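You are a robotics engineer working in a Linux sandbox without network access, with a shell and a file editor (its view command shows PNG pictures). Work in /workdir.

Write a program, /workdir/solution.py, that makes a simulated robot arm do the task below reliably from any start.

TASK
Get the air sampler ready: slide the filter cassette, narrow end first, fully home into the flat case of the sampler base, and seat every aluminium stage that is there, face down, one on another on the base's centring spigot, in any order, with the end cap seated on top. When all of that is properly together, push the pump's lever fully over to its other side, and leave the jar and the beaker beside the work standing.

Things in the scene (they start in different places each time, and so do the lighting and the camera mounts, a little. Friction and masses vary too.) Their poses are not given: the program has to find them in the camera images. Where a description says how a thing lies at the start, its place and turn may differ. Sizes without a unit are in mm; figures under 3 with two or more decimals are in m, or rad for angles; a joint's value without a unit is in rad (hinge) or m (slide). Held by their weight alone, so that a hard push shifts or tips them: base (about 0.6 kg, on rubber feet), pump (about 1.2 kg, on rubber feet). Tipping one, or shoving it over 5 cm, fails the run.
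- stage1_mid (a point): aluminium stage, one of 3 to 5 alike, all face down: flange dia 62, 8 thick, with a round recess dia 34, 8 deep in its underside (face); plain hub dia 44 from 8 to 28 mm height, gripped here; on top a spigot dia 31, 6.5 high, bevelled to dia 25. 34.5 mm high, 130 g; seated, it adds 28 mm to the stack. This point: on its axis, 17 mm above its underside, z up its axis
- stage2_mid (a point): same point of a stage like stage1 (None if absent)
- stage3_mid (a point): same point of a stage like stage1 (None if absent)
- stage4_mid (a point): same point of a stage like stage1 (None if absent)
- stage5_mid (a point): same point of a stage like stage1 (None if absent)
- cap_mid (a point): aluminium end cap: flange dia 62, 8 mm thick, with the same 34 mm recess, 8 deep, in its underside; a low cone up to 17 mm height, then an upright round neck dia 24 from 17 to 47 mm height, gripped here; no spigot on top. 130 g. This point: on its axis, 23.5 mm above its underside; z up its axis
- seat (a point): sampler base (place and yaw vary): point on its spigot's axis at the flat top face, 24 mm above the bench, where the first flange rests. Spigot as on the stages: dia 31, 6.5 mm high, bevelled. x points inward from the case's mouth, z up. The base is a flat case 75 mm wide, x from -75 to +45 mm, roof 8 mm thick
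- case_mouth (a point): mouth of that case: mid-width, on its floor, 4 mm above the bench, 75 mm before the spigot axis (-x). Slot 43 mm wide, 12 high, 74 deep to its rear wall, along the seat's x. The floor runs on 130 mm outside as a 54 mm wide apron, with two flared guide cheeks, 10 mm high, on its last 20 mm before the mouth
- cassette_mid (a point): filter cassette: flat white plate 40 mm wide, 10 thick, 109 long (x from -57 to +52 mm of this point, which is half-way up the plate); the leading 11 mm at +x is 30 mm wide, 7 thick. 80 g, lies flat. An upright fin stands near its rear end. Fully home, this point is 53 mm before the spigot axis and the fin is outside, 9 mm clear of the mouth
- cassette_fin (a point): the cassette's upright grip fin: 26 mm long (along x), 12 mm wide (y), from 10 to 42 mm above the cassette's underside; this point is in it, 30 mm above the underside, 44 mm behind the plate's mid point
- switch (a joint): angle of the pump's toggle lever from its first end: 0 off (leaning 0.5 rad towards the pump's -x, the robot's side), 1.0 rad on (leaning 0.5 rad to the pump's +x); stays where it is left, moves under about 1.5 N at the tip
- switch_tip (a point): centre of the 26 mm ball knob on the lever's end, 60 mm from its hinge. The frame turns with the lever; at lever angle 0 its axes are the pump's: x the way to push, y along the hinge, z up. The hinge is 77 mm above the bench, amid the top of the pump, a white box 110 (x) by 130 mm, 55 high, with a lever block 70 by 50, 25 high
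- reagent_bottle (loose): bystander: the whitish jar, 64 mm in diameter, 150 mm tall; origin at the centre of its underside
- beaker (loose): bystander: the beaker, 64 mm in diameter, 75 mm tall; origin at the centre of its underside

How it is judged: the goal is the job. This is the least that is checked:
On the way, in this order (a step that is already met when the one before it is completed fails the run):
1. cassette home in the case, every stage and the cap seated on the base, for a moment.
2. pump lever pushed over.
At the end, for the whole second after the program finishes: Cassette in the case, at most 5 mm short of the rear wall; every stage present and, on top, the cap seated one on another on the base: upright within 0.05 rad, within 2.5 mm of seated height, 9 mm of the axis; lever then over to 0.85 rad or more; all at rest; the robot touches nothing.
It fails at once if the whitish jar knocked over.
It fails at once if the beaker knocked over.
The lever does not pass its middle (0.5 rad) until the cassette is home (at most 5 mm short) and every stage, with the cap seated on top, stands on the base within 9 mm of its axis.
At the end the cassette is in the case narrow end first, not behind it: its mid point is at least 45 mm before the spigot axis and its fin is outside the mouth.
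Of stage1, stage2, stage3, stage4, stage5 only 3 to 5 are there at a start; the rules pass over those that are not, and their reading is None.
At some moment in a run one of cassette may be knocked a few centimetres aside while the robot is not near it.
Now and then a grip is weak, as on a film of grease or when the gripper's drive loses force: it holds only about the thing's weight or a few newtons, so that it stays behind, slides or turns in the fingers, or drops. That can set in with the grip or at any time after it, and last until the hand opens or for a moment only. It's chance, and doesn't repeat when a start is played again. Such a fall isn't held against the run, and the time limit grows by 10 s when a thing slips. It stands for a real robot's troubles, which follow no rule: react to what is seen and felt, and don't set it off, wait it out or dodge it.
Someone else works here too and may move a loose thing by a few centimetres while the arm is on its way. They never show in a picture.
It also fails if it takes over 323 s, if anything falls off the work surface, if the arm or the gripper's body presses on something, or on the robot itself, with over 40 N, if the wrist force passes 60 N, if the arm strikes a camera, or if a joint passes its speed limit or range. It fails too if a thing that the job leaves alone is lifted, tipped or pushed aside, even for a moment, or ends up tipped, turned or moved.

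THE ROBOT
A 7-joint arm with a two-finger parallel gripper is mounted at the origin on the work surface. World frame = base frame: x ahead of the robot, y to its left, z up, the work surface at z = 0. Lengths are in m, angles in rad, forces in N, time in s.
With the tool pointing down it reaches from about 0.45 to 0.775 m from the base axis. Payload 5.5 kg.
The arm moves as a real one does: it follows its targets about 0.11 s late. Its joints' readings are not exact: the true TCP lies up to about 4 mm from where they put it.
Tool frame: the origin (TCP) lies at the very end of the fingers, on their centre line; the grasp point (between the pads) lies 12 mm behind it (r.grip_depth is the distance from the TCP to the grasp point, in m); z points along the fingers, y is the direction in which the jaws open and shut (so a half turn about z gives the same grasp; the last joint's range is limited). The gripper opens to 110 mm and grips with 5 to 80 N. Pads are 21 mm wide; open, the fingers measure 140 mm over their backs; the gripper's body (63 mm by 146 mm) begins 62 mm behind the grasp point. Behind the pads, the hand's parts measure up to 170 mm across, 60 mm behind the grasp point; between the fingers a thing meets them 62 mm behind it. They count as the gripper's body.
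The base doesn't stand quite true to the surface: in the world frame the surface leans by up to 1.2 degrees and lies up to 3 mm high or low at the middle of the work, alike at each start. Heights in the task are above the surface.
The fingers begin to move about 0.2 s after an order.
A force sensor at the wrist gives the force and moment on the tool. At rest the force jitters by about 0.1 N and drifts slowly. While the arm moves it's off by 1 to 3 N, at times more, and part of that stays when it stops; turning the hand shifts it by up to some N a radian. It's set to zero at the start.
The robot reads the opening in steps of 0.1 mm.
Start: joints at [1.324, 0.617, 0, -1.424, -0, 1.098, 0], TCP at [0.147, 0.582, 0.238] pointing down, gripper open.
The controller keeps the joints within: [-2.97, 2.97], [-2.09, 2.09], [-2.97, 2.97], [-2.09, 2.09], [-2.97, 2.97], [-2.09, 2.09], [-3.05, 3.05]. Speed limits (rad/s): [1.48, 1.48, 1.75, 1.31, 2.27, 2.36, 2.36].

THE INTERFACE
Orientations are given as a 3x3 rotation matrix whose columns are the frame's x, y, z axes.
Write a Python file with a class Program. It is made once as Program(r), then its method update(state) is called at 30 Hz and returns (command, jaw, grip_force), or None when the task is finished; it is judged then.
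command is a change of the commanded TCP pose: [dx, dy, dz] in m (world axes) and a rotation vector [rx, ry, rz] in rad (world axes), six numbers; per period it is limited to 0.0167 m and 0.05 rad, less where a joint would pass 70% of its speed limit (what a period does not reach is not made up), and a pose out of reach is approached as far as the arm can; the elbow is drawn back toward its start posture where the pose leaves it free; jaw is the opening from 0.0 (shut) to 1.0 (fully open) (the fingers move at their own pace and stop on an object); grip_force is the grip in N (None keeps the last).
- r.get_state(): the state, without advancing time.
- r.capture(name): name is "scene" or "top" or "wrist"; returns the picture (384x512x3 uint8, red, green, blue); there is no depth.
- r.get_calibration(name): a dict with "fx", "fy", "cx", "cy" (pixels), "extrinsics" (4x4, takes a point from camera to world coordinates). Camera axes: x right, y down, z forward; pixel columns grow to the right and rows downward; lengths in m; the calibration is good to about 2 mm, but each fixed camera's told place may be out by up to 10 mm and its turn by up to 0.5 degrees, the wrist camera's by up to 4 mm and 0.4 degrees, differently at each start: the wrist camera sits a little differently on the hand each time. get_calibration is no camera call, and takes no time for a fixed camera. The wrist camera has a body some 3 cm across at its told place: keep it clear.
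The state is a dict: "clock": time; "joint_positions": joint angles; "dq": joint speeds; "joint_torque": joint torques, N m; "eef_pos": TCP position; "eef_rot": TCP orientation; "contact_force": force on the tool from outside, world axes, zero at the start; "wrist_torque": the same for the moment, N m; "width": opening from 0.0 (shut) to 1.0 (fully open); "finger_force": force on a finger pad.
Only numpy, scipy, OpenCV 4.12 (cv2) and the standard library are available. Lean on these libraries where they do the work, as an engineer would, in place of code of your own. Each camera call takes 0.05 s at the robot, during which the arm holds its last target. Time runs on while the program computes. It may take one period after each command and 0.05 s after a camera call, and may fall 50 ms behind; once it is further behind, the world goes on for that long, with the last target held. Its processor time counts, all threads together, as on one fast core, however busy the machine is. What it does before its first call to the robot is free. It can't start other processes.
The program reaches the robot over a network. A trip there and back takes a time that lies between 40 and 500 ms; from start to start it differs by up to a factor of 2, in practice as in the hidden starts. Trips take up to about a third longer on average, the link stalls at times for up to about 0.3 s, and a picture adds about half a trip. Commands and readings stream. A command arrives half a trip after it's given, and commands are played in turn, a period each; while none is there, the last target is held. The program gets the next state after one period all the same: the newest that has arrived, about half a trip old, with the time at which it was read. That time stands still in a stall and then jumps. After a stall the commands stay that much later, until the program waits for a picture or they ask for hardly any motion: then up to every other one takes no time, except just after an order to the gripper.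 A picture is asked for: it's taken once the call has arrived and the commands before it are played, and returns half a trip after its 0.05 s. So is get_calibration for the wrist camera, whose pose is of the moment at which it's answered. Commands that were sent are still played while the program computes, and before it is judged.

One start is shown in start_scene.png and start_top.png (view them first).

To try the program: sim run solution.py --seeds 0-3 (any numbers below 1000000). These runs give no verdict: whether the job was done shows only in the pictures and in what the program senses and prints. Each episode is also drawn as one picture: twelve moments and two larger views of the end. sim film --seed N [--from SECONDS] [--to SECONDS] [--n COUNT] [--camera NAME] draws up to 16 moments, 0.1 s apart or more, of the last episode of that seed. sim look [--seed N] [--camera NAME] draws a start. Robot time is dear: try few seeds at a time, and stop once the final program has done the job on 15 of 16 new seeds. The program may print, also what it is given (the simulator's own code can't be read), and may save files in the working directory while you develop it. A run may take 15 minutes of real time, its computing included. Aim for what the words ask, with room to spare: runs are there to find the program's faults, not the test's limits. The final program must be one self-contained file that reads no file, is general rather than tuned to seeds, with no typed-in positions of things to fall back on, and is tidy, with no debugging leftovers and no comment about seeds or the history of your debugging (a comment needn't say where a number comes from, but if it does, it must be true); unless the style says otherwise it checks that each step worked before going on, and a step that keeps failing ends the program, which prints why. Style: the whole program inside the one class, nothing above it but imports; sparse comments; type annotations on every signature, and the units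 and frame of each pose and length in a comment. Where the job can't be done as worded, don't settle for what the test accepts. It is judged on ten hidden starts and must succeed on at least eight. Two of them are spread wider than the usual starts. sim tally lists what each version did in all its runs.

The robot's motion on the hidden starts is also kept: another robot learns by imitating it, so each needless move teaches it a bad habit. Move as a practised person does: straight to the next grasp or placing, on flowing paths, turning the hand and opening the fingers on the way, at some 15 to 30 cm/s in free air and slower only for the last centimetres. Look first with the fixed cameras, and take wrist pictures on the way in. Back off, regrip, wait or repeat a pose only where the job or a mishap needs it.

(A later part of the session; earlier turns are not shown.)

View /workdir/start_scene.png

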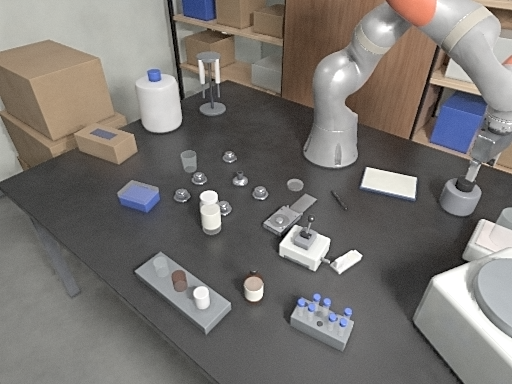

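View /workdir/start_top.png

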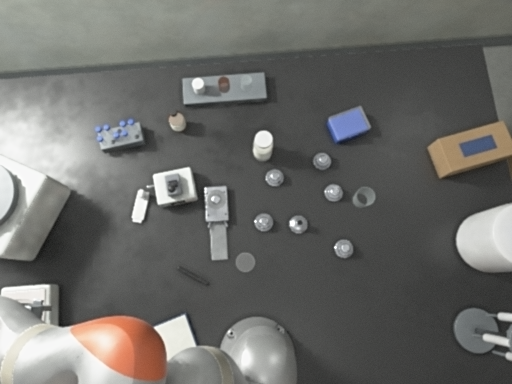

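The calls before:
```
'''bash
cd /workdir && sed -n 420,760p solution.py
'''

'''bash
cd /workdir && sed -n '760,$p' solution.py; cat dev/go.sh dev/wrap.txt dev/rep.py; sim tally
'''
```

```text
            raise self.Mishap("the cap does not look seated")
        self.cap_checked = True
        self.watch_cassette(view)

    def switch_on(self) -> Iterator[np.ndarray]:
        yield from self.travel(self.reachable(self.facing(self.offset(self.pump, -0.075, 0, 0.16))), 0.0)
        view = yield from self.look()
        angle = self.lever_angle(view)
        self.watch_cassette(view)
        if angle < 0.9:
            yield from self.push_lever()
            view = yield from self.look()
            if self.lever_angle(view) < 0.9:
                raise self.Mishap("the lever is not fully over")
            self.watch_cassette(view)
        self.switched_on = True

    def push_lever(self) -> Iterator[np.ndarray]:
        """Pushes the knob along its arc with the shut fingers, and draws back to look at it."""
        reach, below = self.KNOB + self.FINGER_HALF_WIDTH, 0.008
        arc = [self.facing(self.offset(self.pump, self.LEVER * np.sin(lean) - reach, 0,
                                       self.HINGE + self.LEVER * np.cos(lean) - below))
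               for lean in np.linspace(-self.THROW, self.THROW - 0.005, 6)]
        behind = self.offset(arc[0], -0.015, 0, 0)
        yield from self.move([behind, *arc], [self.NEAR, 0.04, 0.05, 0.07, 0.07, 0.07, 0.04], blend=0.01, limit=14.0)
        back = [self.offset(arc[-1], -0.015, 0, 0.002), self.offset(arc[-1], -0.045, 0, 0.038)]
        yield from self.move(back, [self.NEAR] * 2)

    # ------------------------------------------------------------------ gripping and recovering

    def pick(self, part: Part, grasp: np.ndarray) -> Iterator[np.ndarray]:
        """Comes down to the hand pose grasp and grips the part."""
        above = np.array([*grasp[:2], min(self.hand[2] - 0.005, grasp[2] + 0.055), *grasp[3:]])
        near = self.offset(grasp, 0, 0, 0.012)
        if np.abs(grasp - self.hand)[3:].max() > 0.4:
            yield from self.travel(above)
        yield from self.move([above, near, grasp], [self.NEAR, self.NEAR, 0.08], blend=0.02, limit=12.0)
        self.opening, self.grip_force = 0.0, self.GRIP_FORCE[part.kind]
        widths = [self.width()] * 3
        for _ in range(45):
            yield self.hand
            widths.append(self.width())
            stopped = self.width() < widths[0] - 0.005 and abs(widths[-3] - self.width()) < 0.0003
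            if stopped and (self.state["finger_force"] > 0.3 or self.width() < 0.003):
                break
        self.held_width = self.width()
        if abs(self.held_width - self.GRIP_WIDTH[part.kind]) > 0.003:
            self.opening = self.OPENING[part.kind]
            yield from self.wait(1.0, lambda: self.width() > self.opening - 0.003)
            raise self.Mishap(f"the fingers closed to {1000 * self.held_width:.0f} mm on the {part.kind}")
        self.held, self.grasp = part, self.hand
        self.opening = self.held_width - self.SQUEEZE

    def release(self) -> Iterator[np.ndarray]:
        if self.held is not None:
            self.opening, self.held = self.OPENING[self.held.kind], None
        yield from self.wait(1.5, lambda: self.width() > min(self.held_width + 0.006, self.opening - 0.002))

    def carried_pose(self) -> np.ndarray:
        """Pose of the held part if it has not moved in the fingers."""
        inside = self.rotation(self.grasp).T @ (self.held.pose - self.grasp)[:3]
        return np.array([*self.transform(self.hand, inside), *(self.held.pose + self.hand - self.grasp)[3:]])

    def check_grip(self) -> None:
        """Books a part that has left the fingers as lying a little along the hand's way."""
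        if self.held is None or self.width() > self.held_width - 0.7 * self.SQUEEZE:
            return
        hand, part = self.measured_pose(), self.held
        part.pose = np.array([*(hand + self.hand)[:2] / 2, 0.0, hand[3], 0.0])
        self.stack_in_doubt = part is not self.cassette and self.apart(part.pose, self.base) < 0.035
        if self.stack_in_doubt:
            part.pose[2] = self.next_seat()[2] + self.SPIGOT
        self.opening, self.held = self.OPENING[part.kind], None
        raise self.Slip(f"the {part.kind} slipped from the fingers")

    def free_hand(self) -> Iterator[np.ndarray]:
        """After a mishap: backs off what the hand presses on and sets down what it still holds."""
        try:
            if np.linalg.norm(self.force()) > 8.0:
                back = self.measured_pose() + [*(0.001 * self.force() / np.linalg.norm(self.force())), 0, 0]
                yield from self.move([back], [self.SLOW], limit=np.inf)
            if self.held is not None and self.stack_in_doubt and self.apart(self.hand, self.next_seat()) < 0.012:
                self.held.pose = self.carried_pose()
            elif self.held is not None:
                self.stack_in_doubt = any(self.apart(p.pose, self.base) < 0.035 for p in self.loose)
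                yield from self.travel(self.offset(self.grasp, 0, 0, 0.045))
                self.grip_force = self.LIGHT_GRIP
                yield from self.move([self.offset(self.grasp, 0, 0, 0.001)], [self.SLOW], limit=10.0)
        except self.Mishap as why:
            print(f"free_hand: {why}")
        yield from self.release()

    def look_round(self, part: Part) -> Iterator[np.ndarray]:
        """Swings the arm out of the top camera's way and finds a lost part again."""
        bearing = np.arctan2(self.base[1], self.base[0]) + (-0.6 if part is self.cassette else 0.6)
        aside = np.array([0.5 * np.cos(bearing), 0.5 * np.sin(bearing), 0.24, self.hand[3], 0.0])
        yield from self.travel(self.facing(aside))
        yield from self.wait(0.15)
        view = self.top_view()
        if part is self.cassette:
            part.pose = self.require(view, "cassette", self.ALL_YAWS) + self.top_error
            return
        known = [p.pose for p in self.loose + self.stack if p is not part] + [self.base]
        found = [p.pose for p in self.discs(view)
                 if p.kind == part.kind and all(self.apart(p.pose, pose) > 0.04 for pose in known)]
        if not found:
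            raise self.Failure(f"a {part.kind} is no longer standing face down within reach")
        part.pose = min(found, key=lambda pose: self.apart(pose, part.pose))

    # ------------------------------------------------------------------ finding the things

    def read_scene(self) -> None:
        view = self.top_view()
        self.base = self.require(view, "base", np.arange(-1.0, 1.01, 0.1))
        view = self.blank(view, self.shapes["base"], self.base)
        self.pump = self.require(view, "pump", np.arange(-1.35, 1.36, 0.15))
        view = self.blank(view, self.shapes["pump"], self.pump)
        self.cassette.pose = self.require(view, "cassette", self.ALL_YAWS)
        view = self.blank(view, self.shapes["cassette"], self.cassette.pose)
        jar = self.require(view, "jar", self.ALL_YAWS[:16:2])
        view = self.blank(view, self.shapes["jar"], jar)
        discs = self.discs(view)
        self.loose = [part for part in discs if part.kind != "bottle"]
        self.bystanders = [self.Part("jar", jar), *(part for part in discs if part.kind == "bottle")]
        kinds = Counter(part.kind for part in self.loose)
        if kinds["cap"] != 1 or not 3 <= kinds["stage"] <= 5:
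            raise self.Failure(f"found {kinds['stage']} stages and {kinds['cap']} caps")
        for part in self.loose:
            view = self.blank(view, self.shapes[part.kind], part.pose)
        self.bystanders += [self.Part("beaker", pose) for pose, score
                            in self.candidates(view, "beaker", self.WORK_CENTRE, self.WORK_RADIUS, self.ALL_YAWS[:16:2], 4)
                            if score > 0.6 and self.tones(view, view.grey, pose, (0.005, 0.02), 0.04).std() > 5]

    def require(self, view: View, kind: str, yaws: Sequence[float]) -> np.ndarray:
        """Pose of the one thing of its kind in the work area."""
        pose, score = self.locate(view, kind, self.WORK_CENTRE, self.WORK_RADIUS, yaws)
        if score < 0.45:
            raise self.Failure(f"cannot find the {kind}")
        return pose

    def discs(self, view: View) -> list[Part]:
        """The stages, the cap and any brown bottle that stand on the bench, from the top camera."""
        redness = view.rgb[..., 0].astype(np.float32) - view.rgb[..., 2]
        parts = []
        for pose, score in self.candidates(view, "stage", self.WORK_CENTRE, self.WORK_RADIUS, [0.0], 11):
            metal = self.tones(view, view.grey, pose, (0.008, 0.014, 0.02, 0.025), 0.01)
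            bench = np.median(self.tones(view, view.grey, pose, (0.04,), 0.0))
            bore = self.tones(view, view.grey, pose, (0.003,), self.TOP["cap"]).mean()
            if self.tones(view, redness, pose, (0.005, 0.012, 0.02), 0.01).mean() > 8:
                pose[:2] = view.cast(view.project(pose[:3]), 0.06)[:2]
                parts.append(self.Part("bottle", pose + self.top_error))
            elif score > 0.72 and metal.mean() > 1.5 * bench and metal.std() > 0.033 * metal.mean():
                parts.append(self.Part("cap" if bore < 0.7 * metal.mean() else "stage", pose + self.top_error))
        return parts

    def find_base(self, view: View) -> None:
        """Measures the base's pose in a wrist picture, by its outline and then its screws."""
        view = self.blank_stack(view, self.base)
        pose, score = self.fit(view, self.shapes["base"], self.base, (0.005, 0.005, 0.002, 0.03, 0), (5, 3))
        if not self.top_error.any() or score < 0.6:
            pose, score = self.locate(view, "base", self.base, 0.045, self.base[3] + np.arange(-2, 3) * 0.05)
        if score < 0.45:
            raise self.Mishap("cannot make out the base")
        pixels, strength = self.spots(view, 0.0019 / view.pixel_size(self.SEAT))
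        pixels = pixels[strength > 0.08]
        misses, nearest = cKDTree(pixels).query(view.project(self.transform(pose, self.SCREWS)))
        seen = misses < 0.005 / view.pixel_size(self.SEAT)
        points, normals = self.outline(view, self.shapes["base"], pose)
        found, weights, _ = self.edges(view, view.project(self.transform(pose, points)), normals, 2)
        pose = self.solve(view, pose, pose, np.array([0.005, 0.005, 0.002, 0.03, 0]),
                          np.vstack([points, self.SCREWS[seen].repeat(2, axis=0)]),
                          np.vstack([found, pixels[nearest[seen]].repeat(2, axis=0)]),
                          np.vstack([normals, np.tile(np.eye(2), (seen.sum(), 1))]),
                          np.concatenate([0.3 * weights, np.full(2 * seen.sum(), 8.0)]), 0.5)
        if not self.top_error.any():
            self.top_error[:2] = (pose - self.base)[:2]
            self.pump = self.pump + self.top_error
            for part in self.loose + self.bystanders:
                part.pose = part.pose + self.top_error
        self.base = pose

    def sight_cassette(self, view: View, base: np.ndarray) -> float | None:
        """The cassette's gap (m) in a picture that shows the base near this pose; None if it is hidden."""
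        view = self.blank(self.blank_stack(view, base), self.shapes["pump"], self.pump + base - self.base)
        apron = self.box(-0.135, -0.11, 0.01, self.FLOOR, 0.014)
        if view.sample(view.clear, view.project(self.transform(base, apron))).min() < 0.5:
            return None
        base, score = self.fit(view, self.shapes["base"], base, (0.004, 0.004, 0.0003, 0.005, 0), (4, 2))
        return self.cassette_gap(view, base) if score > 0.6 else None

    def cassette_gap(self, view: View, base: np.ndarray) -> float | None:
        """How far (m) the cassette in the base at this pose is from the rear wall; None if unseen."""
        home = self.offset(base, self.FIN_HOME, 0, self.FLOOR)
        points, normals = self.outline(view, self.shapes["cassette"], home)
        rear = points[:, 0] < -0.0129
        points, normals = points[rear], normals[rear]
        points[:, 2] = np.maximum(points[:, 2], 0.008)  # the rear face may be as dark as the apron
        gaps = np.arange(-0.005, 0.085, 0.0003)
        pixels = view.project(self.transform(home, points[:, None] - gaps[:, None] * [1, 0, 0]))
        inside, outside = (view.sample(view.grey, pixels + k * normals[:, None]) for k in (1, -1))
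        steps = np.clip((inside - outside) / (inside + 20), -0.15, 0.15) + 0.05 * (inside - outside) / 255
        scores = np.mean(steps * view.sample(view.clear, pixels), axis=0)
        return float(gaps[np.argmax(scores)]) if scores.max() > 0.025 else None

    def held_cassette(self, view: View) -> np.ndarray:
        """Pose of the cassette in the fingers."""
        expected = self.carried_pose()
        grip = np.array([0, 0, 0.032])
        fits = []
        for droop in (0.0, 0.12, 0.25, 0.4, 0.6, 0.8, 1.0):
            prior = expected + [0, 0, 0, 0, droop]
            prior[:3] += self.transform(expected, grip) - self.transform(prior, grip)
            fits.append(self.fit(view, self.shapes["cassette"], prior, (0.002, 0.002, 0.001, 0.02, 0.03), (9, 4, 2)))
            if fits[0][1] > 0.8:
                break
        pose, score = max(fits, key=itemgetter(1))
        if score < 0.5:
            raise self.Mishap("cannot make out the cassette in the fingers")
        return pose

    def held_round(self, view: View) -> np.ndarray:
        """Pose of the stage or the cap in the fingers."""
        expected = self.carried_pose()
        if self.held.kind == "cap":
            # The bore gives a direction only: take any shift to be a slide along the fingers.
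            pose, score = self.find_bore(view, expected)
            ray = pose[:3] + [0, 0, self.TOP["cap"]] - view.camera[:3, 3]
            ahead = self.rotation(self.hand)[:, 0]
            seen = [pose + [*(ray * ((expected - pose)[:3] @ ahead) / (ray @ ahead)), 0, 0]] if score > 0.5 else []
        else:
            seen = self.stages_in(view, expected, 0.015)
        if not seen or np.linalg.norm(seen[0][:3] - expected[:3]) > 0.016:
            raise self.Mishap(f"the {self.held.kind} is not sitting properly in the fingers")
        return seen[0]

    def find_part(self, view: View, part: Part) -> np.ndarray | None:
        """Pose of a loose stage or the cap, at or near where it was last seen."""
        sightings = self.stages_in(view, part.pose, 0.12) if part.kind == "stage" else self.caps_in(view, part.pose, 0.12)
        others = [p.pose for p in self.loose + self.stack if p is not part]
        for sighting in sightings[:6]:
            if all(np.linalg.norm((sighting - pose)[:3]) > 0.02 for pose in others):
                pose, score = self.fit_flange(view, part.kind, sighting)
                if score > (0.3 if self.apart(pose, self.base) < 0.05 else 0.5):
                    return pose
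        return None

    def fit_flange(self, view: View, kind: str, sighting: np.ndarray) -> tuple[np.ndarray, float]:
        """Pose and score of a round part, level or tilted, whose top is seen as that of the pose sighting."""
        top = np.array([0, 0, self.TOP[kind]])
        pixel = view.project(sighting[:3] + top)

        def match(heights: np.ndarray, yaws: Sequence[float], tilts: Sequence[float]) -> tuple[np.ndarray, float]:
            tops = [view.cast(pixel, sighting[2] + top[2] + height) for height in heights]
            poses = np.array([[*point, yaw, tilt] for point, yaw, tilt in product(tops, yaws, tilts)])
            turns = self.rotation(poses)
            poses[:, :3] -= turns @ top
            rim = view.project(self.circle(0.0305, 0.006, 32) @ turns.transpose(0, 2, 1) + poses[:, None, :3])
            outward = rim - rim.mean(axis=1, keepdims=True)
            outward *= 1.7 / np.linalg.norm(outward, axis=2, keepdims=True)
            inner, outer, clear = (view.sample(view.grey, rim - outward), view.sample(view.grey, rim + outward),
                                   view.sample(view.clear, rim))
            steps = np.tanh(5 * (inner - outer) / (inner + outer + 20)) * clear
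            scores = steps.sum(axis=1) / np.maximum(clear.sum(axis=1), 16)
            return poses[np.argmax(scores)], float(scores.max())

        pose, score = match(np.zeros(1) if kind == "stage" else np.arange(-0.03, 0.031, 0.002), [0.0], [0.0])
        if score < 0.7:
            tilted = match(np.arange(-0.03, 0.031, 0.003), self.ALL_YAWS[::2], np.arange(0.0, 0.66, 0.07))
            if tilted[1] > score + 0.12:
                return tilted
        if kind == "cap":
            z = self.fit(view, self.shapes[kind], pose, (0.003, 0.003, 0.003, 0, 0), (2, 2))[0][2]
            pose[:3] = view.cast(pixel, z + top[2]) - top
        return pose, score

    def caps_in(self, view: View, guess: np.ndarray, radius: float) -> list[np.ndarray]:
        """Level poses, at the height of guess and within radius (m) of it, of what may be the cap's bore."""
        z = guess[2] + self.TOP["cap"]
        pixels, strength = self.spots(view, 0.7 * self.BORE / view.pixel_size(z))
        poses = [np.array([*point[:2], guess[2], 0, 0]) for point in view.cast(pixels[np.argsort(-strength)], z)]
        fits = [self.find_bore(view, pose) for pose in [p for p in poses if self.apart(p, guess) < radius][:4]]
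        return [pose for pose, score in sorted(fits, key=itemgetter(1), reverse=True) if score > 0.35]

    def find_bore(self, view: View, guess: np.ndarray) -> tuple[np.ndarray, float]:
        """Pose and score of the cap by its dark bore, at the height of the pose guess."""
        z = guess[2] + self.TOP["cap"]
        ticks = np.arange(-0.012, 0.0121, 0.001)
        shifts = np.array(list(product(ticks, ticks, (0,))))
        inner, outer = (view.sample(view.grey, view.project(self.circle(radius, z) + (shifts + [*guess[:2], 0])[:, None]))
                        for radius in (self.BORE - 0.002, self.BORE + 0.0015))
        start = guess + [*shifts[np.argmax((outer - inner).mean(axis=1))], 0, 0]
        return self.fit(view, [self.circle(self.BORE, self.TOP["cap"], 48)], start,
                        (0.005, 0.005, 0, 0, 0), (3, 2), sign=-1)

    def stages_in(self, view: View, guess: np.ndarray, radius: float) -> list[np.ndarray]:
        """Poses of the stages within about radius (m) of guess, nearest first, by the six jets on top."""
        top = guess[:3] + [0, 0, self.TOP["stage"]]
        eye = view.camera[:3, 3]
        pixels, strength = self.spots(view, max(1.0, 0.0007 / view.pixel_size(top[2])))
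        flat = view.cast(pixels, top[2])[:, :2] @ [1, 1j]  # x + iy
        near = np.nonzero(np.abs(flat - complex(*top[:2])) < radius + self.JET_RING)[0]
        near = near[strength[near] > 0.03]
        flat = flat[near[np.argsort(-strength[near])[:200]]]
        if len(flat) < 6:
            return []
        tree = cKDTree(np.column_stack([flat.real, flat.imag]))
        first, second = tree.query_pairs(2.7 * self.JET_RING, output_type="ndarray").T
        arms = (flat[first] - flat[second]) / 2
        sixths = np.exp(1j * np.pi / 3 * np.arange(6))
        rings = (flat[first] - arms)[:, None] + arms[:, None] * sixths
        misses, nearest = tree.query(np.stack([rings.real, rings.imag], axis=-1))
        good = (misses.max(axis=1) < 0.22 * np.abs(arms)) & (np.abs(arms) > 0.7 * self.JET_RING)
        poses = []
        for jets in {frozenset(row): flat[row] for row in nearest[good]}.values():
            middle = np.array([jets.mean().real, jets.mean().imag, top[2]])
            centre = eye + (middle - eye) * self.JET_RING / abs(np.mean(jets / sixths))
            poses.append(np.array([*centre[:2], centre[2] - self.TOP["stage"], 0, 0]))
        return sorted(poses, key=lambda pose: np.linalg.norm((pose - guess)[:3]))

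    def lever_angle(self, view: View) -> float:
        """Measures the pump's pose and its lever's angle (0 off, 1 on) in a wrist picture."""
        pose, score = self.locate(view, "pump", self.pump, 0.04, self.pump[3] + np.arange(-2, 3) * 0.06)
        if score < 0.5:
            raise self.Mishap("cannot make out the pump")
        self.pump = pose
        leans = np.arange(-0.6, 0.6, 0.01)
        knobs = self.transform(pose, np.column_stack(
            [self.LEVER * np.sin(leans), 0 * leans, self.HINGE + self.LEVER * np.cos(leans)]))
        rays = knobs - view.camera[:3, 3]
        rays /= np.linalg.norm(rays, axis=1, keepdims=True)
        rim = self.circle(1.0, 0.0)
        rims = rim - rays[:, None] * (rays @ rim.T)[..., None]
        rims /= np.linalg.norm(rims, axis=2, keepdims=True)
        inner, outer = (view.sample(view.grey, view.project(knobs[:, None] + radius * rims))
                        for radius in (self.KNOB - 0.0025, self.KNOB + 0.001))
        support = np.tanh(10 * (outer - inner) / (outer + inner + 20)).mean(axis=1)
        return float(leans[np.argmax(support)] + self.THROW)

    # ------------------------------------------------------------------ pictures

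    def top_view(self) -> View:
```

```text
    def top_view(self) -> View:
        lens = self.robot.get_calibration("top")
        return self.make_view(self.robot.capture("top"), lens, np.linalg.inv(self.bench) @ lens["extrinsics"])

    def look(self) -> Iterator[np.ndarray]:
        """Returns a wrist View, taken once the arm has caught up with its commands."""
        yield from self.wait(0.1)
        rgb = self.robot.capture("wrist")
        self.state = self.robot.get_state()
        self.check_grip()
        if np.abs(self.measured_pose() - self.hand)[:3].max() > 0.001:
            yield from self.wait(0.3)
            rgb = self.robot.capture("wrist")
            self.state = self.robot.get_state()
            self.sent, self.hand = self.hand_frame(), self.measured_pose()
        view = self.make_view(rgb, self.lens, self.hand_frame() @ self.mount)
        inner = self.width() / 2
        fingers = [self.box(-0.011, 0.011, 0.0075, 0, 0.07) + [0, side * (inner + 0.0075), 0] for side in (-1, 1)]
        return self.blank(view, [*fingers, self.box(-0.02, 0.02, 0.085, 0.074, 0.09)], self.hand)

    def make_view(self, rgb: np.ndarray, lens: dict, camera: np.ndarray) -> View:
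        """camera: 4x4, camera to bench."""
        grey = cv2.cvtColor(rgb.astype(np.float32), cv2.COLOR_RGB2GRAY)
        clear = np.pad(np.ones(np.subtract(grey.shape, 4), np.float32), 2)
        return self.View(rgb, grey, clear, np.array([lens["fx"], lens["fy"]]),
                         np.array([lens["cx"], lens["cy"]]), camera)

    def align_wrist_camera(self) -> None:
        """Corrects the wrist camera's place on the hand by the edges of the open fingers (hand frame)."""
        view = self.make_view(self.robot.capture("wrist"), self.lens, self.mount)
        inner, outer = self.width() / 2 + 0.003, self.width() / 2 + 0.015
        lines = [((outer, 0.004), (outer, 0.04), (-1, 0)), ((inner, 0.004), (inner, 0.026), (1, 0)),
                 ((inner + 0.002, 0), (outer - 0.002, 0), (0, 1))]  # (y, z): from, to, inward
        points, inward = [], []
        for side, (start, end, normal) in product((-1, 1), lines):
            points += [[self.FINGER_HALF_WIDTH, side * y, z] for y, z in np.linspace(start, end, 12)]
            inward += [[0, side * normal[0], normal[1]]] * 12
        points = np.array(points)
        along = view.project(points + 0.001 * np.cross(inward, [1, 0, 0])) - view.project(points)
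        normals = along[:, ::-1] * [1, -1] / np.linalg.norm(along, axis=1, keepdims=True)
        normals *= np.sign(np.sum(normals * (view.project(points + 0.001 * np.array(inward))
                                             - view.project(points)), axis=1))[:, None]
        shifts = np.array(list(product(np.arange(-0.005, 0.0051, 0.001), repeat=3)))
        pixels = view.project(points + shifts[:, None])
        steps = view.sample(view.grey, pixels + 1.5 * normals) - view.sample(view.grey, pixels - 1.5 * normals)
        pose = np.array([*shifts[np.argmax(np.clip(steps, -40, 40).sum(axis=1))], 0, 0])
        found, weights, _ = self.edges(view, view.project(self.transform(pose, points)), normals, 2.5)
        pose = self.solve(view, pose, np.zeros(5), np.array([0.003, 0.003, 0.003, 0, 0]),
                          points, found, normals, weights, 0.5)
        self.mount[:3, 3] -= pose[:3]

    def blank(self, view: View, solids: list[np.ndarray], pose: np.ndarray) -> View:
        """The view without the pixels covered by the solids at pose."""
        clear = view.clear.copy()
        for solid in solids:
            hull = cv2.convexHull(np.int32(view.project(self.transform(pose, solid)).round()))
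            cv2.fillConvexPoly(clear, hull, 0)
            cv2.polylines(clear, [hull], True, 0, 3)
        return replace(view, clear=clear)

    def blank_stack(self, view: View, base: np.ndarray) -> View:
        """The view without the stack, for the base at this pose."""
        for part in self.stack:
            view = self.blank(view, self.shapes[part.kind], part.pose + base - self.base)
        return view

    def tones(self, view: View, image: np.ndarray, pose: np.ndarray, radii: Sequence[float], z: float) -> np.ndarray:
        """The image's values on circles of these radii (m) at height z (m) above pose."""
        points = np.vstack([self.circle(radius, z, 16) for radius in radii])
        return view.sample(image, view.project(self.transform(pose, points)))

    def spots(self, view: View, size: float) -> tuple[np.ndarray, np.ndarray]:
        """Pixels and strengths of small round dark spots; size is the filter's sigma in pixels."""
        smooth = cv2.GaussianBlur(view.grey, (0, 0), size)
        xx, yy, xy = (cv2.Sobel(smooth, -1, *order, scale=0.25) for order in ((2, 0), (0, 2), (1, 1)))
        trace = xx + yy
        roundness = (trace - np.hypot(xx - yy, 2 * xy)) * size ** 2 / (smooth + 20) * view.clear
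        rows, cols = np.nonzero((trace == cv2.dilate(trace, np.ones((3, 3)))) & (roundness > 0.012))
        across, down = (self.vertex(*(trace[rows + k * dr, cols + k * dc] for k in (-1, 0, 1)))
                        for dr, dc in ((0, 1), (1, 0)))
        return np.column_stack([cols + across, rows + down]), roundness[rows, cols]

    @staticmethod
    def vertex(before: np.ndarray, peak: np.ndarray, after: np.ndarray) -> np.ndarray:
        """Offset, in samples, of the top of the parabola through three values."""
        return np.clip(0.5 * (before - after) / np.minimum(before - 2 * peak + after, -1e-6), -1, 1)

    def locate(self, view: View, kind: str, centre: np.ndarray, radius: float,
               yaws: Sequence[float]) -> tuple[np.ndarray, float]:
        """Best pose and score of a thing within radius (m) of the pose centre."""
        fits = self.candidates(view, kind, centre, radius, yaws, 3)
        if kind == "cassette" and fits:
            turned = self.offset(max(fits, key=itemgetter(1))[0], self.NOSE - 0.013, 0, 0) + [0, 0, 0, np.pi, 0]
            fits.append(self.refine(view, kind, turned, True))
        return max(fits, key=itemgetter(1), default=(centre, 0.0))

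    def refine(self, view: View, kind: str, rough: np.ndarray, turns: bool) -> tuple[np.ndarray, float]:
        reach = 0.007 / view.pixel_size(rough[2] + self.OUTLINE_HEIGHT[kind])
        return self.fit(view, self.shapes[kind], rough, (0.02, 0.02, 0.002, 0.3 * turns, 0),
                        (reach, 3, 2) if reach > 3 else (3, 2))

    def candidates(self, view: View, kind: str, centre: np.ndarray, radius: float, yaws: Sequence[float],
                   count: int) -> list[tuple[np.ndarray, float]]:
        """Poses and scores of the best matches of a thing's footprint within radius (m) of the pose centre."""
        z, cell = centre[2] + self.OUTLINE_HEIGHT[kind], 0.004 if radius < 0.2 else 0.005
        solids = self.shapes.get(f"{kind} from above", self.shapes[kind])
        half = int(max(np.linalg.norm(s[:, :2], axis=1).max() for s in solids) / cell) + 2
        ticks = np.arange(-int(radius / cell) - half, int(radius / cell) + half + 1) * cell
        grid = np.dstack([*np.meshgrid(ticks + centre[0], ticks + centre[1]), np.full((len(ticks),) * 2, z)])
        pixels = view.project(grid)
        blurred = cv2.GaussianBlur(view.grey, (0, 0), max(0.5, 0.4 * cell / view.pixel_size(z)))
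        down, across = np.gradient(np.log(view.sample(blurred, pixels) + 20))
        gain = cv2.erode(view.sample(view.clear, pixels), np.ones((3, 3))) / (np.hypot(down, across) + 0.15)
        # Summed over a footprint, this is the edge strength pointing in across its outline.
        field = -(np.gradient(down * gain, axis=0) + np.gradient(across * gain, axis=1))
        scores = []
        for yaw in yaws:
            mask = np.zeros((2 * half + 1,) * 2, np.uint8)
            for solid in solids:
                corners = self.transform(np.array([0, 0, 0, yaw, 0]), solid)[:, :2] * 0.95 / cell + half
                cv2.fillConvexPoly(mask, cv2.convexHull(np.int32(corners * 16)), 1, shift=4)
            scores.append(cv2.matchTemplate(field, mask.astype(np.float32), cv2.TM_CCORR))
        places = grid[half:-half, half:-half]
        best = np.max(scores, axis=0)
        peaks = (best == cv2.dilate(best, np.ones((11, 11)))) & (best > 0) & self.in_work_area(places)
        peaks &= np.linalg.norm(places[..., :2] - centre[:2], axis=2) < radius
        turns = np.asarray(yaws)[np.argmax(np.array(scores)[:, peaks], axis=0)]
        return [self.refine(view, kind, np.array([*places[peaks][i, :2], centre[2], turns[i], 0]), len(yaws) > 1)
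                for i in np.argsort(-best[peaks])[:count]]

    @staticmethod
    def in_work_area(points: np.ndarray) -> np.ndarray:
        """Whether bench-frame points (m) are ahead of the robot and in or near its reach."""
        distance = np.linalg.norm(points[..., :2], axis=-1)
        return (distance > 0.3) & (distance < 0.86) & (points[..., 0] > 0.15)

    def fit(self, view: View, solids: list[np.ndarray], prior: np.ndarray, spread: Sequence[float],
            reaches: Sequence[float], sign: int = 1) -> tuple[np.ndarray, float]:
        """Pose of a bright (sign 1) or dark (-1) silhouette near prior, and the share of it confirmed."""
        pose, score = prior, 0.0
        for reach in reaches:
            points, normals = self.outline(view, solids, pose)
            found, strength, visible = self.edges(
                view, view.project(self.transform(pose, points)), sign * normals, reach)
            if visible.sum() < max(8, 0.25 * len(points)):
                return pose, 0.0
            pose = self.solve(view, pose, prior, np.array(spread), points, found, normals, strength, reach / 4)
            miss = np.sum((view.project(self.transform(pose, points)) - found) * normals, axis=1)
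            score = np.sum(strength / (1 + miss ** 4)) / visible.sum()
        return pose, float(score)

    def outline(self, view: View, solids: list[np.ndarray], pose: np.ndarray) -> tuple[np.ndarray, np.ndarray]:
        """Points (m, the thing's frame) on the silhouette, and its inward normals in the picture."""
        hulls = [ConvexHull(view.project(self.transform(pose, solid))) for solid in solids]
        points, normals = [], []
        for solid, hull in zip(solids, hulls):
            first, second = hull.simplices.T
            lengths = np.linalg.norm(hull.points[first] - hull.points[second], axis=1)
            counts = np.clip(lengths // 2.5, 1, 40).astype(int)
            side = np.repeat(np.arange(len(counts)), counts)
            share = np.concatenate([(np.arange(n) + 0.5) / n for n in counts])[:, None]
            along = solid[first[side]] * (1 - share) + solid[second[side]] * share
            seen = view.project(self.transform(pose, along))
            outside = np.ones(len(along), bool)
            for other in hulls:
                if other is not hull:
                    outside &= (seen @ other.equations[:, :2].T + other.equations[:, 2]).max(axis=1) > 0.5
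            points.append(along[outside])
            normals.append(-hull.equations[side[outside], :2])
        return np.vstack(points), np.vstack(normals)

    def edges(self, view: View, pixels: np.ndarray, normals: np.ndarray,
              reach: float) -> tuple[np.ndarray, np.ndarray, np.ndarray]:
        """Dark-to-bright steps within reach (pixels) along the normals: pixels, strength 0..1, visibility."""
        steps = np.arange(-reach - 1, reach + 1.25, 0.5)
        lines = pixels[:, None] + steps[:, None] * normals[:, None]
        profile = view.sample(view.grey, lines)
        visible = view.sample(view.clear, lines).min(axis=1) > 0.5
        slope = profile[:, 2:] - profile[:, :-2]
        offsets, rows = steps[1:-1], np.arange(len(pixels))
        best = np.argmax((slope * np.exp(-0.5 * (offsets / reach) ** 2))[:, 1:-2], axis=1) + 1
        contrast = np.maximum(slope[rows, best], 0) / (profile.mean(axis=1) + 20)
        strength = contrast ** 2 / (contrast ** 2 + 0.06 ** 2) * visible
        light = profile ** 2.2  # in which an edge blurs evenly to both sides
        slope = light[:, 2:] - light[:, :-2]
        best += slope[rows, best + 1] > slope[rows, best]
        offset = offsets[best] + 0.5 * self.vertex(*(slope[rows, best + k] for k in (-1, 0, 1)))
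        return pixels + offset[:, None] * normals, strength, visible

    def solve(self, view: View, pose: np.ndarray, prior: np.ndarray, spread: np.ndarray, points: np.ndarray,
              found: np.ndarray, normals: np.ndarray, weights: np.ndarray, scale: float) -> np.ndarray:
        """The pose that puts the points (m, the thing's frame) on their found pixels.

        spread (m, rad) is the prior's, 0 to hold a coordinate; misses over scale (pixels) count less.
        """
        free = spread > 0

        def moved(x: np.ndarray) -> np.ndarray:
            result = prior.copy()
            result[free] += x * spread[free]
            return result

        def residuals(x: np.ndarray) -> np.ndarray:
            miss = np.sum((view.project(self.transform(moved(x), points)) - found) * normals, axis=1)
            return np.concatenate([weights * miss / (1 + (miss / scale) ** 2) ** 0.25, x])

        start = (pose - prior)[free] / spread[free]
        return moved(least_squares(residuals, start, method="lm", xtol=1e-3, ftol=1e-3).x)

    # ------------------------------------------------------------------ moving

    def wait(self, seconds: float, until: Callable[[], bool] = bool) -> Iterator[np.ndarray]:
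        for _ in range(round(seconds / self.PERIOD)):
            if until():
                return
            self.check_grip()
            yield self.hand

    def settle(self) -> Iterator[np.ndarray]:
        yield from self.wait(0.8, lambda: np.abs(self.measured_pose() - self.hand)[:3].max() < 0.0004)

    def touch_down(self, depth: float) -> Iterator[np.ndarray]:
        """Lowers the held thing by at most depth (m) until it is supported, then takes the load off it."""
        unloaded, lowest = self.force()[2], self.hand[2] - depth
        step = np.array([0, 0, 0.005 * self.PERIOD, 0, 0])
        while self.force()[2] - unloaded < 4.5 and self.hand[2] > lowest:
            self.check_grip()
            yield self.hand - step
        yield from self.move([self.offset(self.hand, 0, 0, 0.0007)], [self.SLOW], limit=np.inf)
        yield from self.wait(0.4, lambda: self.force()[2] - unloaded < 4.5)

    def travel(self, goal: np.ndarray, opening: float | None = None,
               then: Sequence[np.ndarray] = ()) -> Iterator[np.ndarray]:
        """Goes to the hand pose goal by the shortest clear route, and on through the poses in then.

        It first rises off whatever is between the fingers, and sets their opening (m) on the way.
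        """
        start = self.hand
        around = [p for p in [self.cassette, *self.loose, *self.stack] if p is not self.held
                  and self.apart(p.pose, start) < 0.04 and start[2] < p.pose[2] + self.TOP[p.kind] + 0.005]
        rise = max([p.pose[2] + self.TOP[p.kind] + 0.005 - start[2] for p in around], default=0.0)
< truncated lines 242-367 >
..., :2], axis=-1, keepdims=True) - 1)
        return result

    def least_lean(self, pose: np.ndarray) -> float:
        """The least forward pitch that brings a hand pose near the robot within reach."""
        leans = np.arange(0, 0.6, 0.01)
        spans = self.span(np.column_stack([np.tile(pose[:4], (len(leans), 1)), leans]))
        return float(leans[np.argmax(spans >= min(self.SPAN_MIN, spans.max()))])

    def facing(self, pose: np.ndarray) -> np.ndarray:
        """The hand pose with its yaw in the last joint's range."""
        bearing = np.arctan2(pose[1], pose[0])
        yaw = bearing + np.clip(self.wrap(pose[3] - bearing), -self.TWIST_MAX, self.TWIST_MAX)
        return np.array([*pose[:3], yaw, pose[4]])

    def yaws_at(self, pose: np.ndarray) -> np.ndarray:
        """Hand yaws to choose from at pose, the present one among them."""
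        yaws = self.hand[3] + np.arange(-24, 25) * np.pi / 12
        return yaws[np.abs(yaws - np.arctan2(pose[1], pose[0])) < self.TWIST_MAX - 0.15]

    def best_of(self, options: np.ndarray, costs: np.ndarray | float = 0.0, target: Part | str | None = None,
                opening: float | None = None) -> np.ndarray:
        """The first hand pose of the option (a row of poses) that is nearest, in reach and clear."""
        spans = self.span(options)
        away = options[:, 0] - self.hand
        costs = (costs + np.linalg.norm(away[:, :3], axis=1) + 0.03 * np.abs(away[:, 3])
                 + 300 * np.maximum(np.maximum(self.SPAN_MIN - spans, spans - self.SPAN_MAX), 0).max(axis=1))
        best, least = 0, np.inf
        for i in np.argsort(costs):
            if costs[i] > least:
                break
            gaps = self.clearances(options[i], target, opening or self.width()).min(axis=0)
            cost = costs[i] + 300 * np.sum(np.maximum(self.CLEARANCE + 0.005 - gaps, 0) ** 2)
            if cost < least:
                best, least = i, cost
        return options[best, 0]

    def clearances(self, poses: np.ndarray, target: Part | str | None, opening: float) -> np.ndarray:
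        """Gaps (m) between the hand with its load at each pose and each obstacle other than target."""
        points = [self.shapes["hand"][0], np.array(list(product(
            (-0.0105, 0.0105), (-opening / 2 - 0.015, -opening / 2, opening / 2, opening / 2 + 0.015), (0.0,))))]
        if self.held is not None:
            load = self.shapes["plate"][0] if self.held is self.cassette else self.circle(0.031, 0.0, 12)
            points.append((self.transform(self.held.pose, load) - self.grasp[:3]) @ self.rotation(self.grasp))
        points = np.vstack(points) @ self.rotation(poses).transpose(0, 2, 1) + poses[:, None, :3]
        posts = self.obstacles(target)
        aside = np.hypot(points[..., :1] - posts[:, 0], points[..., 1:2] - posts[:, 1]) - posts[:, 3]
        return np.maximum(aside, points[..., 2:] - posts[:, 2]).min(axis=1)

    def obstacles(self, target: Part | str | None) -> np.ndarray:
        """Upright cylinders (x, y, top, radius; m, bench frame) round everything but the target."""
        posts = {"stage": [(0, 0, 0.008, 0.031), (0, 0, 0.035, 0.022)],
                 "cap": [(0, 0, 0.015, 0.031), (0, 0, 0.047, 0.012)],
                 "cassette": [(0, 0, 0.042, 0.015), (0.02, 0, 0.01, 0.03), (0.07, 0, 0.01, 0.03)],
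                 "base": [(-0.04, 0, 0.024, 0.048), (0.01, 0, 0.031, 0.048)],
                 "pump": [*product((-0.025, 0.025), (-0.033, 0.033), (0.055,), (0.042,)),
                          (0, 0, 0.09, 0.04), (-0.027, 0, 0.143, 0.016), (0.027, 0, 0.143, 0.016)],
                 "jar": [(0, 0, 0.15, 0.036)], "beaker": [(0, 0, 0.075, 0.036)],
                 "bottle": [(0, 0, 0.1, 0.03), (0, 0, 0.135, 0.018)]}
        things = [self.Part("pump", self.pump), self.cassette, *self.bystanders, *self.loose]
        if target != "stack":
            things += [self.Part("base", self.base), *self.stack]
        return np.array([[*self.transform(thing.pose, np.array(post[:3])), post[3]] for thing in things
                         if thing is not target and thing is not self.held for post in posts[thing.kind]])

    # ------------------------------------------------------------------ frames, readings and shapes

    def hand_frame(self) -> np.ndarray:
        """The measured hand, 4x4, hand to bench."""
        return np.linalg.inv(self.bench) @ self.frame(self.state["eef_rot"] @ self.TOOL_IN_HAND, self.state["eef_pos"])

    def measured_pose(self) -> np.ndarray:
        frame = self.hand_frame()
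        yaw, pitch, _ = Rotation.from_matrix(frame[:3, :3]).as_euler("ZYX")
        bearing = np.arctan2(frame[1, 3], frame[0, 3])
        return np.array([*frame[:3, 3], bearing + self.wrap(yaw - bearing), pitch])

    def width(self) -> float:
        return self.state["width"] * self.FULL_OPENING

    def force(self) -> np.ndarray:
        """Force (N, bench axes) on the tool."""
        return self.state["contact_force"] @ self.bench[:3, :3]

    @staticmethod
    def frame(rotation: np.ndarray, origin: np.ndarray) -> np.ndarray:
        return np.vstack([np.column_stack([rotation, origin]), [0, 0, 0, 1]])

    @staticmethod
    def rotation(poses: np.ndarray) -> np.ndarray:
        cy, sy, cp, sp = np.cos(poses[..., 3]), np.sin(poses[..., 3]), np.cos(poses[..., 4]), np.sin(poses[..., 4])
        rows = np.array([[cy * cp, -sy, cy * sp], [sy * cp, cy, sy * sp], [-sp, 0 * cy, cp]])
        return rows if rows.ndim == 2 else np.moveaxis(rows, (0, 1), (-2, -1))

    def transform(self, pose: np.ndarray, points: np.ndarray) -> np.ndarray:
        """Bench-frame points (m) from points in the frame at pose."""
        return points @ self.rotation(pose).T + pose[:3]

    @staticmethod
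    def offset(pose: np.ndarray, ahead: float, left: float, up: float, pitch: float = 0.0) -> np.ndarray:
        """The pose shifted (m) along its level axes and pitched."""
        c, s = np.cos(pose[3]), np.sin(pose[3])
        return pose + [c * ahead - s * left, s * ahead + c * left, up, 0, pitch]

    def relative(self, pose: np.ndarray, to: np.ndarray) -> np.ndarray:
        """The pose in the frame of the level pose to."""
        return np.array([*(pose - to)[:3] @ self.rotation(to), self.wrap(pose[3] - to[3]), pose[4]])

    @staticmethod
    def apart(a: np.ndarray, b: np.ndarray) -> float:
        """Level distance (m) between two poses."""
        return float(np.linalg.norm(a[:2] - b[:2]))

    @staticmethod
    def wrap(angle: np.ndarray | float) -> np.ndarray | float:
        return (angle + np.pi) % (2 * np.pi) - np.pi

    @staticmethod
    def box(x0: float, x1: float, half: float, z0: float, z1: float) -> np.ndarray:
        """Corners (m, the thing's frame) of a box that is centred in y."""
        return np.array(list(product((x0, x1), (-half, half), (z0, z1))))

    @staticmethod
    def circle(radius: float, z: float, count: int = 24) -> np.ndarray:
        """Points (m, the thing's frame) on a level circle about the z axis."""
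        angles = np.arange(count) * 2 * np.pi / count
        return np.column_stack([radius * np.cos(angles), radius * np.sin(angles), np.full(count, z)])

    def make_shapes(self) -> dict[str, list[np.ndarray]]:
        """Convex solids of each thing, and points on the hand's and the plate's undersides (m, own frames)."""
        box, circle = self.box, self.circle

        def drum(radius: float, z0: float, z1: float) -> np.ndarray:
            return np.vstack([circle(radius, z0), circle(radius, z1)])

        def sheet(x0: float, x1: float, y0: float, y1: float, z: float) -> np.ndarray:
            xs, ys = (np.linspace(a, b, int((b - a) / 0.022) + 2) for a, b in ((x0, x1), (y0, y1)))
            return np.array(list(product(xs, ys, (z,))))

        return {
            "stage": [drum(0.0307, 0.002, 0.0075), drum(0.022, 0.008, 0.028)],
            "cap": [drum(0.0304, 0.002, 0.0075), drum(0.012, 0.017, 0.047)],
            "cassette": [box(-0.013, 0.085, 0.02, 0, 0.01), box(0.08, 0.096, 0.015, 0.0015, 0.0085),
                         box(-0.013, 0.013, 0.006, 0.005, 0.042)],
            "base": [box(-0.075, 0.045, 0.0372, 0.0225, 0.0235), box(-0.205, -0.06, 0.027, 0.003, 0.004)],
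            "pump": [box(-0.054, 0.054, 0.0638, 0.04, 0.053)],
            "jar": [drum(0.032, 0.02, 0.12), drum(0.029, 0.12, 0.15)],
            "jar from above": [np.vstack([circle(0.032, 0) + [x, 0, 0] for x in (-0.019, 0.019)])],
            "beaker": [np.vstack([circle(0.029, 0.002), circle(0.033, 0.075)])],
            "beaker from above": [np.vstack([circle(0.031, 0) + [x, 0, 0] for x in (-0.011, 0.011)])],
            "plate": [sheet(-0.013, 0.096, -0.02, 0.02, 0.0)],
            "hand": [np.vstack([sheet(-0.032, 0.032, -0.073, 0.073, 0.074), sheet(-0.016, 0.016, -0.085, 0.085, 0.072),
                                sheet(0.05, 0.09, -0.008, 0.032, 0.118), circle(0.055, 0.15, 12)])],
        }
#!/bin/bash
cd /workdir; cat solution.py dev/wrap.txt > dev/dbg.py; sim run dev/dbg.py --seeds $1 | tee dev/last.txt
python3 - <<'P'
import re,os
seed=None
for l in open('/workdir/dev/last.txt'):
    m=re.match(r'seed (\d+):',l)
    if m: seed=m[1]
    m=re.search(r'run_\d+.pkl',l)
    if m and os.path.exists('/workdir/dev/data/'+m[0]): os.replace('/workdir/dev/data/'+m[0],f'/workdir/dev/data/seed_{seed}.pkl')
P

import pickle, time, glob, os
np.set_printoptions(suppress=True, linewidth=200, precision=1)
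_Base = Program
def mm(p): 
    p=np.array(p,float); return np.r_[p[:3]*1e3, np.degrees(p[3:])]
class Program(_Base):
    def __init__(s, r):
        s.rec=dict(log=[],views=[],ev=[]); s.n=0
        super().__init__(r)
        key=r.get_calibration('top')['extrinsics'][0,3]
        s.path='/workdir/dev/data/run_%08d.pkl'%int(abs(key)*1e8)
    def say(s,*a):
        t=' '.join(str(x) for x in a); s.rec['ev'].append(f"{s.state['clock']:.1f} "+t)
    def dump(s):
        with open(s.path,'wb') as f: pickle.dump(s.rec,f)
    def update(s, st):
        t=time.process_time()
        try: out=super().update(st)
        except Exception:
            s.dump(); raise
        s.rec['log'].append(np.r_[st['clock'],s.hand,s.measured_pose(),s.force(),s.width(),st['finger_force'],s.opening,time.process_time()-t,st['joint_positions']])
        s.n+=1
        if s.n==1: print(os.path.basename(s.path))
        if out is None or getattr(s,'trig',0) or (np.linalg.norm(s.force())>30 and s.n>getattr(s,"last",0)+30): s.dump(); s.last=s.n; s.trig=0
        return out
    def look(s):
        v=yield from super().look()
        s.rec['views'].append(dict(t=s.state['clock'],rgb=v.rgb,clear=v.clear.astype('u1'),focal=v.focal,centre=v.centre,camera=v.camera,hand=s.hand.copy(),base=s.base.copy(),pump=s.pump.copy()))
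        s.say('look',len(s.rec['views'])-1,mm(s.hand),'lag',mm(s.measured_pose()-s.hand)[:3]); return v
    def find_base(s,v):
        b=s.base; super().find_base(v); s.say('  base',mm(s.base),'d',mm(s.base-b))
    def cassette_gap(s,v,b):
        g=super().cassette_gap(v,b); s.say('  gap',g and round(g*1e3,1)); return g
    def held_cassette(s,v):
        p=super().held_cassette(v); s.say('  heldcas d',mm(s.relative(p,s.carried_pose()))); return p
    def held_round(s,v):
        p=super().held_round(v); s.say('  held',s.held.kind,'d',mm((p-s.carried_pose())[:3]@s.rotation(s.hand)),'inhand',mm((p-s.hand)[:3]@s.rotation(s.hand))); return p
    def find_part(s,v,part):
        p=super().find_part(v,part); s.say('  part',part.kind,None if p is None else (mm(p),'d',mm(p-part.pose)[:3])); return p
    def confirm_seated(s,v,part):
        b=part.pose.copy(); z=[mm(p-b)[:3] for p in s.stages_in(v,b,.02)] if part.kind=='stage' else s.find_bore(v,b)[1]
        ok=super().confirm_seated(v,part); s.say('  seated',ok,mm(part.pose-b)[:2],'axis',mm(part.pose-s.base)[:2],z); return ok
    def lever_angle(s,v):
        b=s.pump; a=super().lever_angle(v); s.say('  lever',round(a,2),mm(s.pump),'d',mm(s.pump-b)); return a
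    def locate(s,v,kind,*a):
        p,sc=super().locate(v,kind,*a); s.say('  locate',kind,mm(p),round(sc,2)); return p,sc
    def pick(s,part,g):
        yield from super().pick(part,g); s.say('  picked',mm(g),round(s.held_width*1e3,1))
    def release(s):
        s.say('  release',mm(s.hand),'F',s.force()); yield from super().release()
    def touch_down(s,d):
        z=s.hand[2]; yield from super().touch_down(d); s.say('  touch dz',round((s.hand[2]-z)*1e3,2),s.force())
    def free_hand(s):
        s.trig=1; s.say('  MISHAP',mm(s.hand),s.force(),round(s.width()*1e3,1)); yield from super().free_hand()
    def top_view(s):
        v=super().top_view()
        s.rec['views'].append(dict(t=s.state['clock'],rgb=v.rgb,clear=v.clear.astype('u1'),focal=v.focal,centre=v.centre,camera=v.camera,hand=s.hand.copy(),base=s.base-s.top_error,pump=s.pump.copy(),top=1))
        s.say('top',len(s.rec['views'])-1); return v
import pickle,sys,cv2,numpy as np
r=pickle.load(open(f'/workdir/dev/data/seed_{sys.argv[1]}.pkl','rb'))
print('\n'.join(r['ev']))
ims=[]
for i,v in enumerate(r['views']):
    if len(sys.argv)>2 and str(i) not in sys.argv[2:]: continue
    im=v['rgb'][:320,:,::-1].copy();cv2.putText(im,f"{i} t={v['t']:.1f}",(5,310),0,.7,(0,255,255),2);ims.append(im)
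while len(ims)%4: ims.append(ims[0]*0)
cv2.imwrite('/workdir/dev/m.png',np.vstack([np.hstack(ims[i:i+4]) for i in range(0,len(ims),4)]))
version 1, dev/cap.py: 64 runs, on seeds 0-63; peak wrist force 0 N, highest fall 0 mm, largest shift of a thing to be left alone 0 mm
version 2, dev/ex1.py: 1 runs, on seeds 0; peak wrist force 60 N, highest fall 0 mm, largest shift of a thing to be left alone 0 mm
version 3, dev/ex1.py: 1 runs, on seeds 0; peak wrist force 33 N, highest fall 0 mm, largest shift of a thing to be left alone 0 mm
version 4, dev/dbg.py: 1 runs, on seeds 0; peak wrist force 13 N, highest fall 0 mm, largest shift of a thing to be left alone 0 mm
version 5, dev/dbg.py: 1 runs, on seeds 0; peak wrist force 25 N, highest fall 0 mm, largest shift of a thing to be left alone 0 mm
version 6, dev/dbg.py: 4 runs, on seeds 1-4; peak wrist force 25 N, highest fall 0 mm, largest shift of a thing to be left alone 0 mm
version 7, dev/dbg.py: 3 runs, on seeds 1-3; peak wrist force 23 N, highest fall 21 mm, largest shift of a thing to be left alone 0 mm
version 8, dev/dbg.py: 6 runs, on seeds 5-10; peak wrist force 14 N, highest fall 66 mm, largest shift of a thing to be left alone 0 mm
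version 9, dev/dbg.py: 3 runs, on seeds 11-13; peak wrist force 71 N, highest fall 18 mm, largest shift of a thing to be left alone 0 mm
version 10, dev/ex2.py: 1 runs, on seeds 0; peak wrist force 2 N, highest fall 0 mm, largest shift of a thing to be left alone 0 mm
version 11, dev/dbg.py: 3 runs, on seeds 11-13; peak wrist force 30 N, highest fall 104 mm, largest shift of a thing to be left alone 0 mm
The program as it stands hasn't run.
```

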